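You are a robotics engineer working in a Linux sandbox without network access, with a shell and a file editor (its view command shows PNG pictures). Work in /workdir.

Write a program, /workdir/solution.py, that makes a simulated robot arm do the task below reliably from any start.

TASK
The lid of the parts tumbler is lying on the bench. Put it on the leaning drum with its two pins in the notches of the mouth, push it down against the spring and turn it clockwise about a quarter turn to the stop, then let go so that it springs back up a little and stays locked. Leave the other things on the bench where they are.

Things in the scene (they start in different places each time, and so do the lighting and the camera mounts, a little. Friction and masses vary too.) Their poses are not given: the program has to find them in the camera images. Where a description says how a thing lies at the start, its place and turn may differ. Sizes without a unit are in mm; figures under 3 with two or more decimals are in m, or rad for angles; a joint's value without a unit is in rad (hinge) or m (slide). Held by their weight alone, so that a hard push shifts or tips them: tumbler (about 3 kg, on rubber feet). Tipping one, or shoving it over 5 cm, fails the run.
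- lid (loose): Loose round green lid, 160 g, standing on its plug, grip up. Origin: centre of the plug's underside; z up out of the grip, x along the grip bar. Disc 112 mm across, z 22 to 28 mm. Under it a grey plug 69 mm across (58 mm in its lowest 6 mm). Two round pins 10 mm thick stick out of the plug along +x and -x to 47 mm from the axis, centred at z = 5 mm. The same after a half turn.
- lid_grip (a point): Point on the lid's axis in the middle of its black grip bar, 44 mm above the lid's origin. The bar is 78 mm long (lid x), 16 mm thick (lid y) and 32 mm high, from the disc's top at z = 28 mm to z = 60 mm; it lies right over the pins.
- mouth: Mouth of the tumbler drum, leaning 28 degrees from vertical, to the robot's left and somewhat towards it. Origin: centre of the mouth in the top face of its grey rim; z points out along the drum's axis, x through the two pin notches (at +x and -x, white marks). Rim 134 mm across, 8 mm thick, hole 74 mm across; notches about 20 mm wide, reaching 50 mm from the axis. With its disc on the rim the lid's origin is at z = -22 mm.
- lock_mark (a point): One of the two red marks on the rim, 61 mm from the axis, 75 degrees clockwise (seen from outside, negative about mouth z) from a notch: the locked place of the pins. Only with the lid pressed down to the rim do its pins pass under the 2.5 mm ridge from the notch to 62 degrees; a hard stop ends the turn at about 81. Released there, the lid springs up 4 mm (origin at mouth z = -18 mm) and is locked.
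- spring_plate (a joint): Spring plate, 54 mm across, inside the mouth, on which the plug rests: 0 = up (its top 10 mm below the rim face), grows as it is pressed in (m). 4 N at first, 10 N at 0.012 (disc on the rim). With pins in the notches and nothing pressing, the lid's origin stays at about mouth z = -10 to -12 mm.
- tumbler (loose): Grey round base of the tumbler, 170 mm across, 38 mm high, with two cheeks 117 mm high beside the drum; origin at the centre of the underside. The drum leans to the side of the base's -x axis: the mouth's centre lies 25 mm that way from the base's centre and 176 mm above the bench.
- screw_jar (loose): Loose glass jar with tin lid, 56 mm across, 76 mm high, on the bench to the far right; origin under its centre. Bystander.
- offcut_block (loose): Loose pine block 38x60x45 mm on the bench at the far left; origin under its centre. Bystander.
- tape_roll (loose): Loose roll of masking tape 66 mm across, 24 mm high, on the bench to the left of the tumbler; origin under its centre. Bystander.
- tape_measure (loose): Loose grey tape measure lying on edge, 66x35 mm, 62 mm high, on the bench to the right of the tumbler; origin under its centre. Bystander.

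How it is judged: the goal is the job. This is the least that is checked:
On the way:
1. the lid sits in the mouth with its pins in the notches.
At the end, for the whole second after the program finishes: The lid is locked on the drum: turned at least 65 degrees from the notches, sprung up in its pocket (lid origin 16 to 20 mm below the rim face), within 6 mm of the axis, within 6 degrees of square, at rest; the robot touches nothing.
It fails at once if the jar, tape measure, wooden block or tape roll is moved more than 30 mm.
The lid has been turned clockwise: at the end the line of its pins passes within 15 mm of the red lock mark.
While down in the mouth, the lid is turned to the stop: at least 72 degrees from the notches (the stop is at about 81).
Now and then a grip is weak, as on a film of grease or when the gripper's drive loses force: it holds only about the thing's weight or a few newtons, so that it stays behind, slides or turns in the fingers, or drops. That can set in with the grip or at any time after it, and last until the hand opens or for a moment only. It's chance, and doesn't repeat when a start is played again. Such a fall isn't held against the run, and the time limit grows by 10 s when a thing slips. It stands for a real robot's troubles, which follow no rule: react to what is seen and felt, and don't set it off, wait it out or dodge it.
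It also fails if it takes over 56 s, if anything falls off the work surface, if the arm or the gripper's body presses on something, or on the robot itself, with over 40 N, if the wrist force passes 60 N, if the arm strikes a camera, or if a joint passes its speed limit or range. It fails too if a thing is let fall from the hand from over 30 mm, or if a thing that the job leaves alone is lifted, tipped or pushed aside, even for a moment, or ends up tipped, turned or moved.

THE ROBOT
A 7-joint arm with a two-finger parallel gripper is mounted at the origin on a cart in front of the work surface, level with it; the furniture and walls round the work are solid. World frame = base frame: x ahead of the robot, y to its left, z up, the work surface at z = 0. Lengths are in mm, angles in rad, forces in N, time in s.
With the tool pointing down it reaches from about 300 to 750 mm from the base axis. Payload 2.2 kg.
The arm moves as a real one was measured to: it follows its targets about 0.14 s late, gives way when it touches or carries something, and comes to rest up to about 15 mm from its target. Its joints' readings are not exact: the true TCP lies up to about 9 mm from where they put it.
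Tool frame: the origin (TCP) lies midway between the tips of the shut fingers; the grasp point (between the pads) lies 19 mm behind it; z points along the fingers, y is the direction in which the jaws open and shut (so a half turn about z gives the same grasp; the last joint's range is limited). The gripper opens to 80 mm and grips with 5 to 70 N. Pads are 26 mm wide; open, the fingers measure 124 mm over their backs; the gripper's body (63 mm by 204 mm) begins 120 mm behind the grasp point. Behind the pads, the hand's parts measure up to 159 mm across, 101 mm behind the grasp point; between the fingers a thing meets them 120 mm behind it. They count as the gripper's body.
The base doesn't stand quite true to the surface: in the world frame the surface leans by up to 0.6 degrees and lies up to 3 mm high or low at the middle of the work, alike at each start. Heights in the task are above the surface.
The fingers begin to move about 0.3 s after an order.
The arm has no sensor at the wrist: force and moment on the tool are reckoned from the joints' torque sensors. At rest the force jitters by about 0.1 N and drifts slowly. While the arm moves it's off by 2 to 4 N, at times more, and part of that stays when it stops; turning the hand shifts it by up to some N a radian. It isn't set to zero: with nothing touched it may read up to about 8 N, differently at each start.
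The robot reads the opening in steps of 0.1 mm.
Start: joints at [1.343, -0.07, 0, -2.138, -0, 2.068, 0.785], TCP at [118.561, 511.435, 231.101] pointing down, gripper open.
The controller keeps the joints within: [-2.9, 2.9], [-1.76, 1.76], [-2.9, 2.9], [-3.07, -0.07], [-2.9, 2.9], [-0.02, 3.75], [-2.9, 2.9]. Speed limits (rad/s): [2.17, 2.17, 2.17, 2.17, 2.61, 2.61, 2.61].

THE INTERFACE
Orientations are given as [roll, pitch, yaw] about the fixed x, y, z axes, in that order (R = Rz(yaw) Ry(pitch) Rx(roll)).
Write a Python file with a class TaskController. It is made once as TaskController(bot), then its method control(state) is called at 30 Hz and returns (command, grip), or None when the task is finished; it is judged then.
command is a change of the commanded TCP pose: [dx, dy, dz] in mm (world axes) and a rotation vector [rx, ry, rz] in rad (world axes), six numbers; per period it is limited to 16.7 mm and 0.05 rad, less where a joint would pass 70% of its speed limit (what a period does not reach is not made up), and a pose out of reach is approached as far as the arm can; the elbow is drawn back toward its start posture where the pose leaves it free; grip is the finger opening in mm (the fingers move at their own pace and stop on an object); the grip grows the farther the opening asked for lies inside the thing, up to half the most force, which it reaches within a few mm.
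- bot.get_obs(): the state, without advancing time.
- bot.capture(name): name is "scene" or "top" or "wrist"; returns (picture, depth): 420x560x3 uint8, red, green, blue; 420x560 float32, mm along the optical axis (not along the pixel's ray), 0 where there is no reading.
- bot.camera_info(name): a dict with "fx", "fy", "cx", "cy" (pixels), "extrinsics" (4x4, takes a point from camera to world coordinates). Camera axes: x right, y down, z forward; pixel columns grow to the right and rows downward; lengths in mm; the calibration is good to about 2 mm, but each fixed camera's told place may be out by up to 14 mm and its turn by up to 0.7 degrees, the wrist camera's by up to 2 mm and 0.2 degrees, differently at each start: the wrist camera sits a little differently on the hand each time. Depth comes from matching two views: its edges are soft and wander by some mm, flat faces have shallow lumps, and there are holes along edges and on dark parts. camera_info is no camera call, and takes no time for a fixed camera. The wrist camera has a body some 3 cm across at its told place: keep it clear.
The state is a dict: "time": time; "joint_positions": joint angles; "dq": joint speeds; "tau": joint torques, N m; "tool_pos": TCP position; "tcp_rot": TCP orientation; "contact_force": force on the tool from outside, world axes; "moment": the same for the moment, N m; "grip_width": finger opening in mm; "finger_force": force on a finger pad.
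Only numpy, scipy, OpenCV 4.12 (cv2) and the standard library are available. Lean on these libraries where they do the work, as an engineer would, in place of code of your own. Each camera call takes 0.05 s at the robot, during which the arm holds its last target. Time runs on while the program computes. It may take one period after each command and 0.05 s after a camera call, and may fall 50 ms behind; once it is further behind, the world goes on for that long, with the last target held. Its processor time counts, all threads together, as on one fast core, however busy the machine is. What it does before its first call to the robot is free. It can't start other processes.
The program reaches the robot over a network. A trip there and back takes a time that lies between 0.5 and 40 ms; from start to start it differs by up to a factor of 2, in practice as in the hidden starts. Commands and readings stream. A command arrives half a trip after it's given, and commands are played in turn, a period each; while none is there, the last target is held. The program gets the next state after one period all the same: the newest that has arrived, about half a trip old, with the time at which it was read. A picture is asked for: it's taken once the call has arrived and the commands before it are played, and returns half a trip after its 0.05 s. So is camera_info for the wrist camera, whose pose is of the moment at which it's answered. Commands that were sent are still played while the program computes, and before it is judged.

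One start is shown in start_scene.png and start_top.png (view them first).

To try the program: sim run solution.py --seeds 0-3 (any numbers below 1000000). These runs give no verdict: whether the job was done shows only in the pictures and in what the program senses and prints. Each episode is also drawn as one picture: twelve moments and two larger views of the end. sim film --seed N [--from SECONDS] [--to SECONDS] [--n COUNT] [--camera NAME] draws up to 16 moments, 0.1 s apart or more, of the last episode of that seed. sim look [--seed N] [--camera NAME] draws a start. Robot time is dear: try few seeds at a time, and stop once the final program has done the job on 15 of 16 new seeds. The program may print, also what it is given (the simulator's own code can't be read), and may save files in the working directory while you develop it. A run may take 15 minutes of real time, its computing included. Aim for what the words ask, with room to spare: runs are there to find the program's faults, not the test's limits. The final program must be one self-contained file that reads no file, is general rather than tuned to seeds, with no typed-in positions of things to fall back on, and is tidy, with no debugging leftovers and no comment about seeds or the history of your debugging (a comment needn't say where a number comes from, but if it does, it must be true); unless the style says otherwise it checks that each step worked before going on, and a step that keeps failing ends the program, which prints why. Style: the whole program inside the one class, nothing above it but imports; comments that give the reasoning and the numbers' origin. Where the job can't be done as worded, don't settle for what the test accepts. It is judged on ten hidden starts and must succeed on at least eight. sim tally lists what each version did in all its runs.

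View /workdir/start_scene.png

View /workdir/start_top.png

```bash
cd /workdir; ls -la; sim --help; sim run --help; sim film --help; sim look --help; nproc; python3 -c "import matplotlib; print(matplotlib.__version__)"
```

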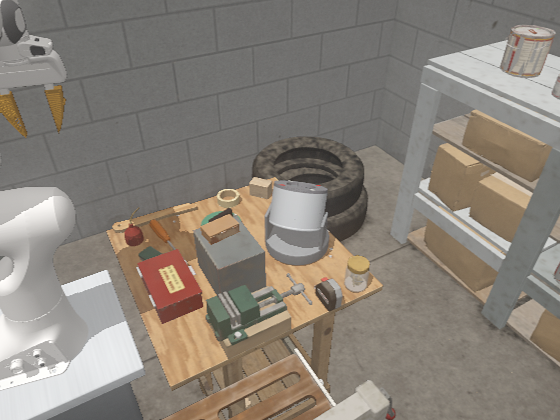

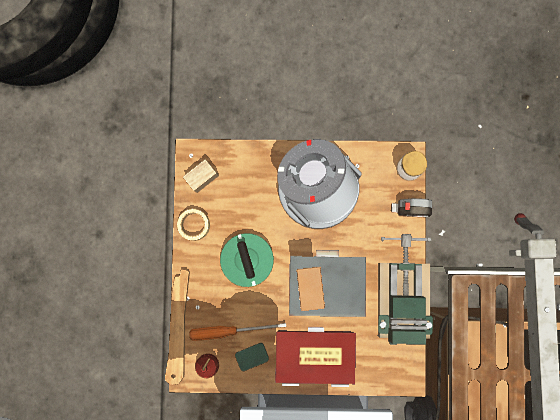

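```text
total 728
drwxr-xr-x  3 agent agent   4096 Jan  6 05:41 .
drwxr-xr-x 23 root  root    4096 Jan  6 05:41 ..
drwxr-xr-x  2 agent agent   4096 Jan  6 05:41 pics
-rw-r--r--  1 agent agent 328832 Jan  1  1970 start_scene.png
-rw-r--r--  1 agent agent 399947 Jan  1  1970 start_top.png
usage: sim [-h] {run,look,film,tally} ...

positional arguments:
  {run,look,film,tally}

options:
  -h, --help            show this help message and exit
usage: sim run [-h] [--seeds SEEDS] [--film] program

positional arguments:
  program

options:
  -h, --help     show this help message and exit
  --seeds SEEDS
  --film
usage: sim film [-h] [--seed SEED] [--from START] [--to STOP] [--n N]
                [--camera CAMERA]

options:
  -h, --help       show this help message and exit
  --seed SEED
  --from START
  --to STOP
  --n N
  --camera CAMERA
usage: sim look [-h] [--seed SEED] [--camera CAMERA]

options:
  -h, --help       show this help message and exit
  --seed SEED
  --camera CAMERA
4
Traceback (most recent call last):
  File "<string>", line 1, in <module>
    import matplotlib; print(matplotlib.__version__)
    ^^^^^^^^^^^^^^^^^
ModuleNotFoundError: No module named 'matplotlib'
```

```bash
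cd /workdir; mkdir -p data; cat > probe.py <<'E'
import numpy as np, pickle, time
class TaskController:
    def __init__(s,bot):
        s.bot=bot
    def control(s,st):
        print(st)
        d={}
        for n in ['scene','top','wrist']:
            i=s.bot.camera_info(n); d[n]=(*s.bot.capture(n),i); print(n,i)
        d['st']=st
        pickle.dump(d,open('data/p_%d.pkl'%(time.time()*1000),'wb'))
        return None
E
sim run probe.py --seeds 0-3; ls data pics; sim look --seed 1 --camera wrist
```

```text
seed 0: ran (1.52 s)
  peaks (forces smoothed over 0.04 s; joint_speed as a share of its limit): {'wrist_N': 0.04, 'joint_speed': 0.0}
  printed:
    {'time': 0.0, 'joint_positions': array([ 1.34299508e+00, -6.95732205e-02, -1.26361457e-03, -2.13752571e+00,
            6.46723334e-08,  2.06789332e+00,  7.85009376e-01]), 'dq': array([-2.61006886e-03, -5.97943123e-04, -1.99812247e-03,  7.35043923e-04,
            1.83981754e-03,  3.80861183e-03,  2.50632099e-05]), 'tau': array([  0.8445559 , -28.41388929,   0.87824091,  22.90061937,
             0.85516175,   2.19018974,  -0.09309719]), 'tool_pos': array([119.23955619, 511.45935413, 231.03788154]), 'tcp_rot': array([-3.14150475e+00,  5.92243973e-05,  1.34172512e+00]), 'contact_force': array([ 1.58864783,  0.99788654, -1.54033831]), 'moment': array([ 0.13349993, -0.33955115, -0.08240854]), 'finger_force': 0.0, 'grip_width': 80.497}
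    scene {'fx': 454.05604007129074, 'fy': 454.05604007129074, 'cx': 275.9243043666491, 'cy': 208.5665352194457, 'extrinsics': array([[ 8.79182008e-01, -3.10512052e-01,  3.61415637e-01,
             1.22208647e+02],
           [-4.75425773e-01, -5.21088722e-01,  7.08827819e-01,
            -7.78025236e+02],
           [-3.17699682e-02, -7.95014974e-01, -6.05757261e-01,
             8.26340267e+02],
           [ 0.00000000e+00,  0.00000000e+00,  0.00000000e+00,
             1.00000000e+00]])}
    top {'fx': 680.2790584626591, 'fy': 680.2790584626591, 'cx': 297.58603607917706, 'cy': 210.32768939733916, 'extrinsics': array([[-2.98710482e-03, -9.98723716e-01,  5.04184038e-02,
             4.93105316e+02],
           [-9.99973311e-01,  2.64707633e-03, -6.80956098e-03,
             6.11587549e+01],
           [ 6.66740868e-03, -5.04373990e-02, -9.98704969e-01,
             1.45308622e+03],
           [ 0.00000000e+00,  0.00000000e+00,  0.00000000e+00,
             1.00000000e+00]])}
    wrist {'fx': 294.0202054611278, 'fy': 294.0202054611278, 'cx': 279.9866166774188, 'cy': 208.93105328963807, 'extrinsics': array([[ 9.73943968e-01, -2.19764005e-01, -5.60082987e-02,
             1.29365799e+02],
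           [-2.26788413e-01, -9.44214870e-01, -2.38799697e-01,
             5.81966887e+02],
           [-4.04290653e-04,  2.45279557e-01, -9.69452307e-01,
             4.15396772e+02],
           [ 0.00000000e+00,  0.00000000e+00,  0.00000000e+00,
             1.00000000e+00]])}
seed 1: ran (1.52 s)
  peaks (forces smoothed over 0.04 s; joint_speed as a share of its limit): {'wrist_N': 0.04, 'joint_speed': 0.0}
  printed:
    {'time': 0.0, 'joint_positions': array([ 1.34300100e+00, -6.95677942e-02, -1.27187200e-03, -2.13753160e+00,
            1.73729534e-06,  2.06790898e+00,  7.84997672e-01]), 'dq': array([-0.00222977,  0.00036787,  0.00296356,  0.00298485,  0.00216626,
            0.00183459,  0.00077013]), 'tau': array([  0.21882376, -27.7186637 ,   0.27817494,  23.55859582,
             0.56015492,   2.8189601 ,  -0.08318336]), 'tool_pos': array([119.24072468, 511.46097632, 231.03366968]), 'tcp_rot': array([-3.14150272e+00,  5.48827748e-05,  1.34173371e+00]), 'contact_force': array([-0.41927989, -2.4168539 , -0.43673879]), 'moment': array([-0.09206665,  0.02123751, -0.066273  ]), 'finger_force': 0.0, 'grip_width': 80.497}
    scene {'fx': 454.05604007129074, 'fy': 454.05604007129074, 'cx': 275.9243043666491, 'cy': 208.5665352194457, 'extrinsics': array([[ 8.81997942e-01, -2.86247395e-01,  3.74355526e-01,
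             1.41824577e+02],
           [-4.71245498e-01, -5.31173948e-01,  7.04117829e-01,
            -7.57333281e+02],
           [-2.70399229e-03, -7.97443832e-01, -6.03387125e-01,
             8.21164791e+02],
           [ 0.00000000e+00,  0.00000000e+00,  0.00000000e+00,
             1.00000000e+00]])}
    top {'fx': 680.2790584626591, 'fy': 680.2790584626591, 'cx': 297.58603607917706, 'cy': 210.32768939733916, 'extrinsics': array([[-1.90115370e-02, -9.99466372e-01,  2.65618798e-02,
             4.82953154e+02],
           [-9.99797614e-01,  1.88295840e-02, -7.08358623e-03,
             5.34250419e+01],
           [ 6.57965708e-03, -2.66911739e-02, -9.99622073e-01,
             1.44232753e+03],
           [ 0.00000000e+00,  0.00000000e+00,  0.00000000e+00,
             1.00000000e+00]])}
    wrist {'fx': 294.0202054611278, 'fy': 294.0202054611278, 'cx': 279.9866166774188, 'cy': 208.93105328963807, 'extrinsics': array([[ 9.73943968e-01, -2.19764005e-01, -5.60082987e-02,
             1.29364020e+02],
           [-2.26788413e-01, -9.44214870e-01, -2.38799697e-01,
             5.81967493e+02],
           [-4.04290653e-04,  2.45279557e-01, -9.69452307e-01,
             4.15398715e+02],
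           [ 0.00000000e+00,  0.00000000e+00,  0.00000000e+00,
             1.00000000e+00]])}
seed 2: ran (1.52 s)
  peaks (forces smoothed over 0.04 s; joint_speed as a share of its limit): {'wrist_N': 0.04, 'joint_speed': 0.0}
  printed:
    {'time': 0.0, 'joint_positions': array([ 1.34300897e+00, -6.95675915e-02, -1.26806382e-03, -2.13752626e+00,
           -4.70466170e-06,  2.06791373e+00,  7.85001618e-01]), 'dq': array([ 1.61172047e-03,  1.40548883e-03,  1.71418464e-03, -1.16089732e-03,
            1.84522548e-03,  5.07624703e-04, -3.37664129e-05]), 'tau': array([ -0.04997699, -28.59541347,  -0.02872663,  23.42349543,
             0.4606387 ,   2.5307065 ,  -0.03255643]), 'tool_pos': array([119.23703597, 511.46565811, 231.03646425]), 'tcp_rot': array([-3.14150864e+00,  4.49933114e-05,  1.34174460e+00]), 'contact_force': array([-0.13715595,  0.28396227, -1.71189609]), 'moment': array([0.03090578, 0.12378776, 0.01498071]), 'finger_force': 0.0, 'grip_width': 80.497}
    scene {'fx': 454.05604007129074, 'fy': 454.05604007129074, 'cx': 275.9243043666491, 'cy': 208.5665352194457, 'extrinsics': array([[ 8.86213436e-01, -2.81415192e-01,  3.68009830e-01,
             1.14982185e+02],
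           [-4.63275980e-01, -5.40132200e-01,  7.02589903e-01,
            -7.71875556e+02],
           [ 1.05448704e-03, -7.93134727e-01, -6.09045312e-01,
             8.26987704e+02],
           [ 0.00000000e+00,  0.00000000e+00,  0.00000000e+00,
             1.00000000e+00]])}
    top {'fx': 680.2790584626591, 'fy': 680.2790584626591, 'cx': 297.58603607917706, 'cy': 210.32768939733916, 'extrinsics': array([[-3.06936678e-02, -9.98169837e-01,  5.21044621e-02,
             4.76358038e+02],
           [-9.99528601e-01,  3.06878830e-02, -9.11239768e-04,
             4.22954568e+01],
           [-6.89403583e-04, -5.21078694e-02, -9.98641224e-01,
             1.48022115e+03],
           [ 0.00000000e+00,  0.00000000e+00,  0.00000000e+00,
             1.00000000e+00]])}
    wrist {'fx': 294.0202054611278, 'fy': 294.0202054611278, 'cx': 279.9866166774188, 'cy': 208.93105328963807, 'extrinsics': array([[ 9.73943968e-01, -2.19764005e-01, -5.60082987e-02,
             1.29364600e+02],
           [-2.26788413e-01, -9.44214870e-01, -2.38799697e-01,
             5.81963658e+02],
           [-4.04290653e-04,  2.45279557e-01, -9.69452307e-01,
             4.15402647e+02],
           [ 0.00000000e+00,  0.00000000e+00,  0.00000000e+00,
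             1.00000000e+00]])}
seed 3: ran (1.48 s)
  peaks (forces smoothed over 0.04 s; joint_speed as a share of its limit): {'wrist_N': 0.04, 'joint_speed': 0.0}
  printed:
    {'time': 0.0, 'joint_positions': array([ 1.34300323e+00, -6.95686569e-02, -1.27397773e-03, -2.13752694e+00,
            9.70639634e-06,  2.06790586e+00,  7.85003485e-01]), 'dq': array([ 0.00025423,  0.00191875, -0.00035754, -0.00055539,  0.00058527,
           -0.0017218 , -0.00037291]), 'tau': array([ 4.76138512e-01, -2.65844571e+01,  4.73255696e-01,  2.13288391e+01,
            6.48740762e-01,  1.97741202e+00, -2.52570217e-02]), 'tool_pos': array([119.23908796, 511.46247528, 231.03601856]), 'tcp_rot': array([-3.14149557e+00,  5.24722951e-05,  1.34172422e+00]), 'contact_force': array([0.91657483, 0.9668243 , 1.98121716]), 'moment': array([ 0.13325656, -0.09557951, -0.02233004]), 'finger_force': 0.0, 'grip_width': 80.497}
    scene {'fx': 454.05604007129074, 'fy': 454.05604007129074, 'cx': 275.9243043666491, 'cy': 208.5665352194457, 'extrinsics': array([[ 8.99939204e-01, -2.47495777e-01,  3.58964161e-01,
             1.27153384e+02],
           [-4.35365204e-01, -5.55015640e-01,  7.08812231e-01,
            -7.58364767e+02],
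           [ 2.38026894e-02, -7.94168421e-01, -6.07231382e-01,
             8.31713584e+02],
           [ 0.00000000e+00,  0.00000000e+00,  0.00000000e+00,
             1.00000000e+00]])}
    top {'fx': 680.2790584626591, 'fy': 680.2790584626591, 'cx': 297.58603607917706, 'cy': 210.32768939733916, 'extrinsics': array([[-1.21931071e-02, -9.99339826e-01,  3.42233769e-02,
             4.90655964e+02],
           [-9.99898487e-01,  1.19333068e-02, -7.78533802e-03,
             4.23277365e+01],
           [ 7.37180029e-03, -3.43148303e-02, -9.99383885e-01,
             1.47340478e+03],
           [ 0.00000000e+00,  0.00000000e+00,  0.00000000e+00,
             1.00000000e+00]])}
    wrist {'fx': 294.0202054611278, 'fy': 294.0202054611278, 'cx': 279.9866166774188, 'cy': 208.93105328963807, 'extrinsics': array([[ 9.73943946e-01, -2.19764064e-01, -5.60084530e-02,
             1.29365847e+02],
           [-2.26788508e-01, -9.44214828e-01, -2.38799775e-01,
             5.81966143e+02],
           [-4.04402794e-04,  2.45279668e-01, -9.69452279e-01,
             4.15397695e+02],
           [ 0.00000000e+00,  0.00000000e+00,  0.00000000e+00,
             1.00000000e+00]])}
4 run
data:
p_1799214122032.pkl
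p_1799214122130.pkl
p_1799214122268.pkl
p_1799214122298.pkl

pics:
picture: /workdir/pics/look_1.png
```

```bash
cd /workdir; cat > v.py <<'E'
import pickle,glob,cv2,numpy as np
rows=[];r2=[]
for f in sorted(glob.glob('data/p_*.pkl')):
    d=pickle.load(open(f,'rb'))
    im,dep,i=d['top']
    v,u=np.mgrid[:420,:560]
    P=np.stack([(u-i['cx'])/i['fx']*dep,(v-i['cy'])/i['fy']*dep,dep],-1)@i['extrinsics'][:3,:3].T+i['extrinsics'][:3,3]
    h=cv2.applyColorMap(np.clip((P[...,2]+20)*255/240,0,255).astype(np.uint8),cv2.COLORMAP_JET);h[dep==0]=0
    c=lambda a:cv2.resize(a[110:420,150:460],None,fx=1.6,fy=1.6,interpolation=cv2.INTER_CUBIC)
    rows.append(np.vstack([c(im[...,::-1]),c(h)]))
    r2.append(np.vstack([d['scene'][0],d['wrist'][0]])[...,::-1])
cv2.imwrite('a.png',np.hstack(rows));cv2.imwrite('b.png',np.hstack(r2))
E
python3 v.py
```

View /workdir/a.png

View /workdir/b.png

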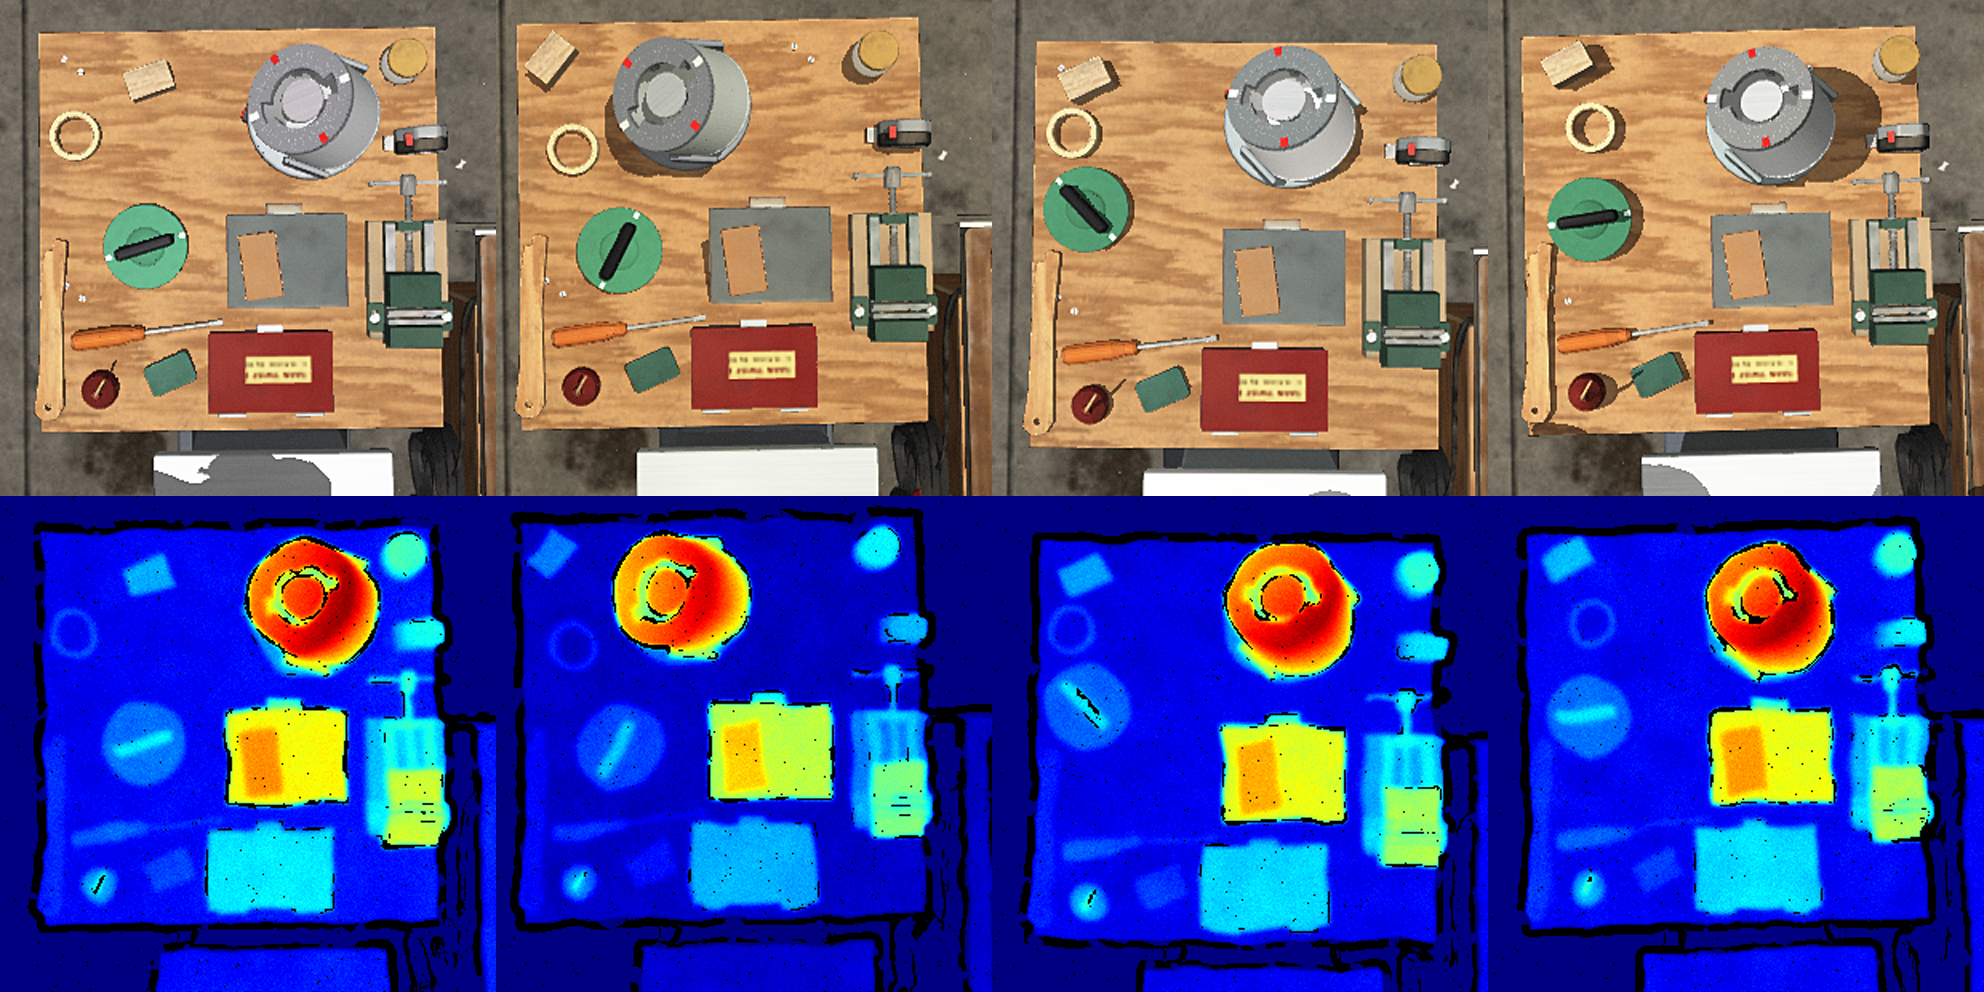

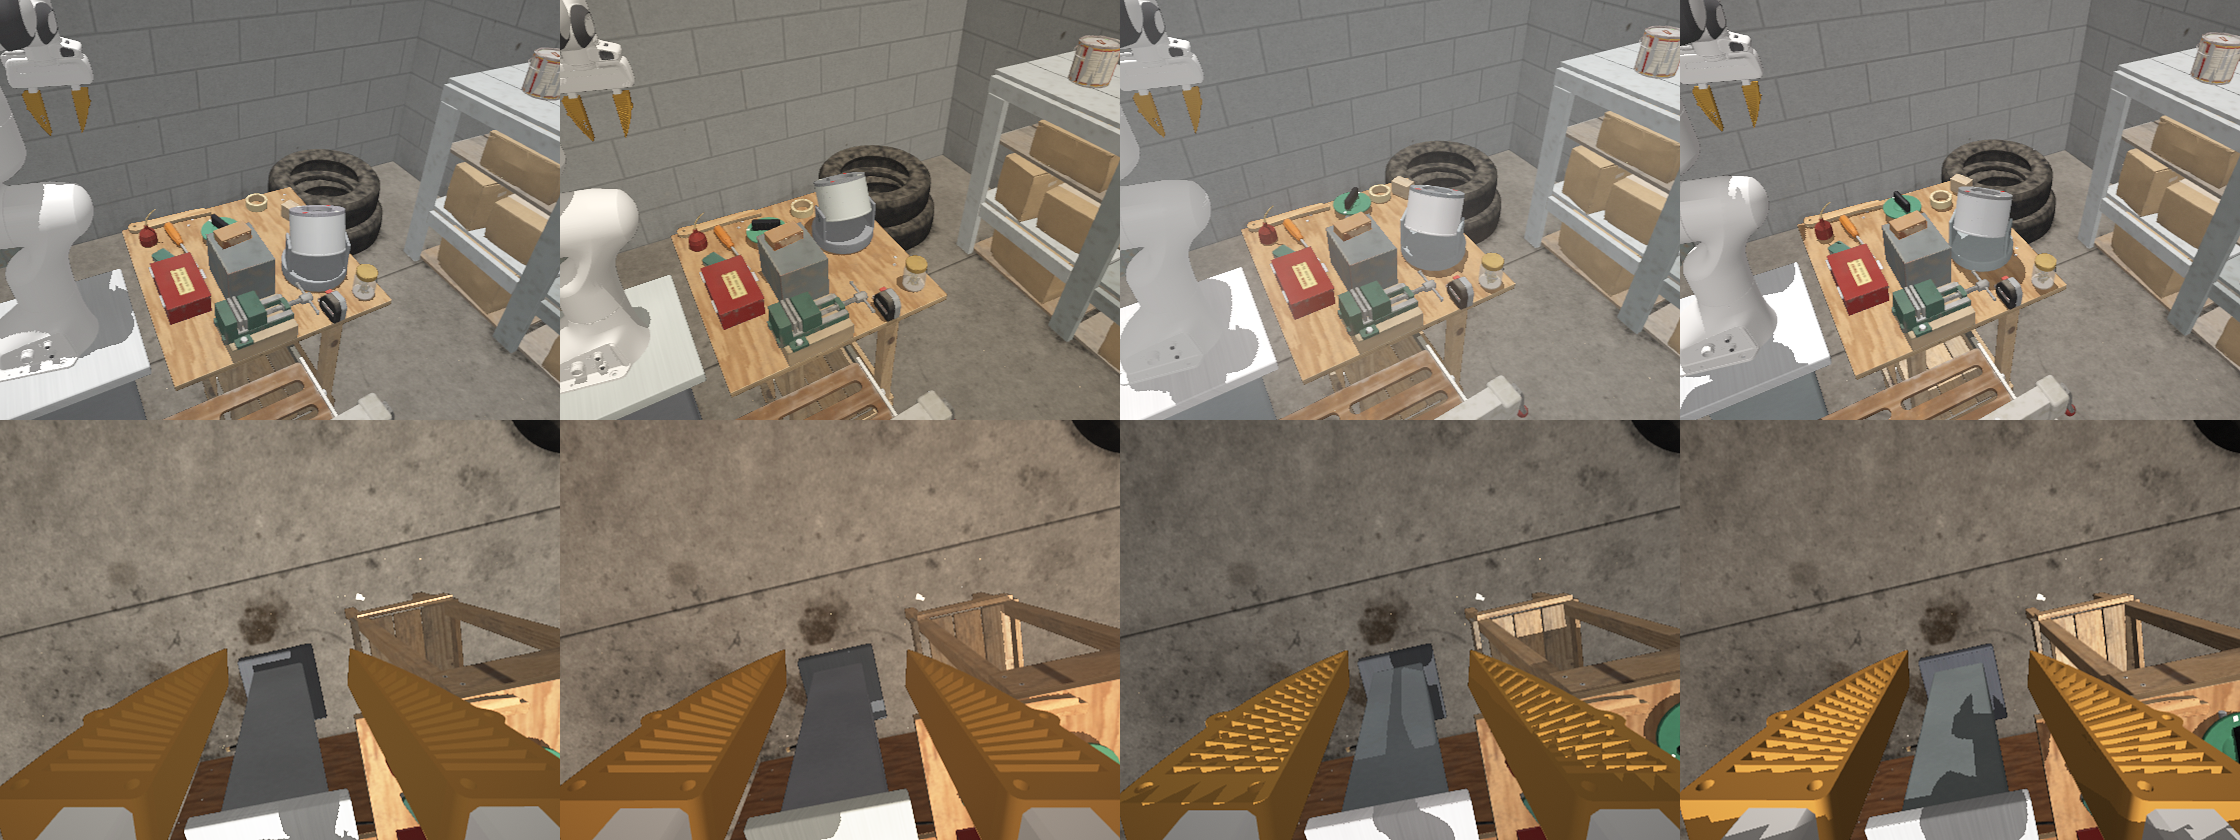

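```bash
cd /workdir; cat > v2.py <<'E'
import pickle,glob,cv2,numpy as np
np.set_printoptions(precision=2,suppress=True)
for f in sorted(glob.glob('data/p_*.pkl')):
    d=pickle.load(open(f,'rb'))
    im,dep,i=d['top']
    v,u=np.mgrid[:420,:560]
    P=np.stack([(u-i['cx'])/i['fx']*dep,(v-i['cy'])/i['fy']*dep,dep],-1)@i['extrinsics'][:3,:3].T+i['extrinsics'][:3,3]
    hsv=cv2.cvtColor(im,cv2.COLOR_RGB2HSV)
    r,g,b=im.astype(float).transpose(2,0,1)
    m=(r>1.8*g)&(r>1.8*b)&(r>70)&(P[...,2]>120)&(dep>0)
    n,l,s,c=cv2.connectedComponentsWithStats(m.astype(np.uint8))
    ps=[]
    for k in range(1,n):
        print(s[k,4],P[l==k].mean(0),im[l==k].mean(0)); ps.append(P[l==k].mean(0))
    c=(ps[0]+ps[1])/2
    Q=P[dep>0];dd=np.linalg.norm(Q-c,axis=1);Q=Q[(dd>50)&(dd<62)]
    for it in range(5):
        mu=Q.mean(0);nn=np.linalg.svd(Q-mu,full_matrices=False)[2][2];e=(Q-mu)@nn;Q=Q[abs(e)<2.5*e.std()]
    nn*=np.sign(nn[2]);print('c',c,'n',nn,np.degrees(np.arccos(nn[2])),e.std(),np.linalg.norm(ps[0]-ps[1]))
    m=(g>1.3*r)&(g>1.1*b)&(dep>0)
    n,l,s,c=cv2.connectedComponentsWithStats(m.astype(np.uint8))
    for k in range(1,n):
        if s[k,4]>100:print('green',s[k,4],P[l==k].mean(0),np.median(im[l==k],0),np.median(hsv[l==k],0))
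    print('box',P[285,325],P[280,350], 'bench',P[200,240])
E
python3 v2.py
```

```text
17 [657.37 -16.69 157.92] [219.35  49.29  46.35]
28 [559.74 -68.44 209.85] [228.96  47.5   43.68]
c [608.55 -42.56 183.89] n [0.17 0.45 0.88] 28.831416166336734 2.398847623767318 122.09502341081914
green 1872 [429.15 152.48  36.17] [103. 184. 143.] [ 75. 113. 184.]
green 719 [ 373.38 -187.93  111.94] [68. 96. 80.] [73. 73. 96.]
green 411 [ 317.18 -185.85  112.43] [ 76. 102.  86.] [ 72.  66. 102.]
green 544 [260.1  122.31  24.34] [ 85. 128. 110.] [ 78.  86. 128.]
box [390.51 -19.33 151.35] [398.21 -69.58 131.77] bench [564.82 155.1    3.4 ]
20 [636.06 166.72 145.73] [231.65  51.4   46.35]
28 [557.87  87.18 194.38] [238.68  50.93  45.04]
1 [433.64  60.38 121.65] [123.  68.  44.]
c [596.97 126.95 170.06] n [0.04 0.47 0.88] 28.41767864641187 2.3521983433304006 121.68543867358287
green 1912 [407.8  192.59  25.59] [ 91. 166. 117.] [ 70. 114. 166.]
green 110 [ 439.79 -165.13   54.11] [71.5 98.5 78. ] [67.5 70.5 98.5]
green 765 [ 363.28 -159.99   90.85] [66. 93. 73.] [68. 73. 93.]
green 461 [ 309.11 -151.24   76.6 ] [ 75. 101.  79.] [ 65.  66. 101.]
green 563 [250.27 153.58  11.35] [ 72. 108.  88.] [ 73.  86. 108.]
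box [372.12  -6.42 118.45] [380.79 -55.25 117.61] bench [538.83 153.03 153.53]
21 [689.63  -6.71 154.51] [234.71  55.29  51.38]
30 [577.9  -10.86 202.44] [241.13  51.6   47.03]
c [633.77  -8.79 178.47] n [0.36 0.32 0.88] 28.811517224007684 2.5136105752120077 121.64324291366871
green 1878 [502.81 237.56  32.9 ] [ 84. 157. 115.] [ 73. 117. 157.]
green 111 [ 453.53 -180.48   67.77] [ 73. 103.  84.] [ 71.  73. 103.]
green 756 [ 377.29 -173.46  103.43] [69. 97. 79.] [72. 73. 97.]
green 517 [ 324.37 -164.62   93.42] [ 76. 103.  85.] [ 70.  66. 103.]
green 568 [267.62 139.03  21.07] [ 79. 120. 101.] [ 76.  86. 120.]
box [415.73   0.1  143.67] [424.15 -49.47 125.09] bench [588.94 174.41  -0.49]
11 [674.32   3.71 155.98] [240.73  48.09  43.91]
32 [563.59  -7.41 207.74] [229.22  57.91  52.66]
1 [459.06   1.66 141.05] [101.  55.  27.]
1 [421.89  -2.86 145.79] [78. 43. 24.]
1 [395.8   -6.35 134.35] [78. 43. 22.]
c [618.95  -1.85 181.86] n [0.33 0.37 0.87] 29.73174806888736 2.414034560169457 122.72989964342209
green 1846 [480.15 222.29  34.87] [ 85. 158. 115.] [ 72. 118. 158.]
green 707 [ 382.76 -171.78  105.68] [70. 98. 80.] [70. 73. 98.]
green 437 [ 331.05 -158.99   95.17] [ 78. 105.  85.] [ 68.  66. 105.]
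green 543 [270.86 139.87  21.4 ] [ 76. 115.  96.] [ 75.  86. 115.]
box [397.46  -8.54 130.21] [405.59 -58.52 126.64] bench [579.32 164.98   9.51]
```

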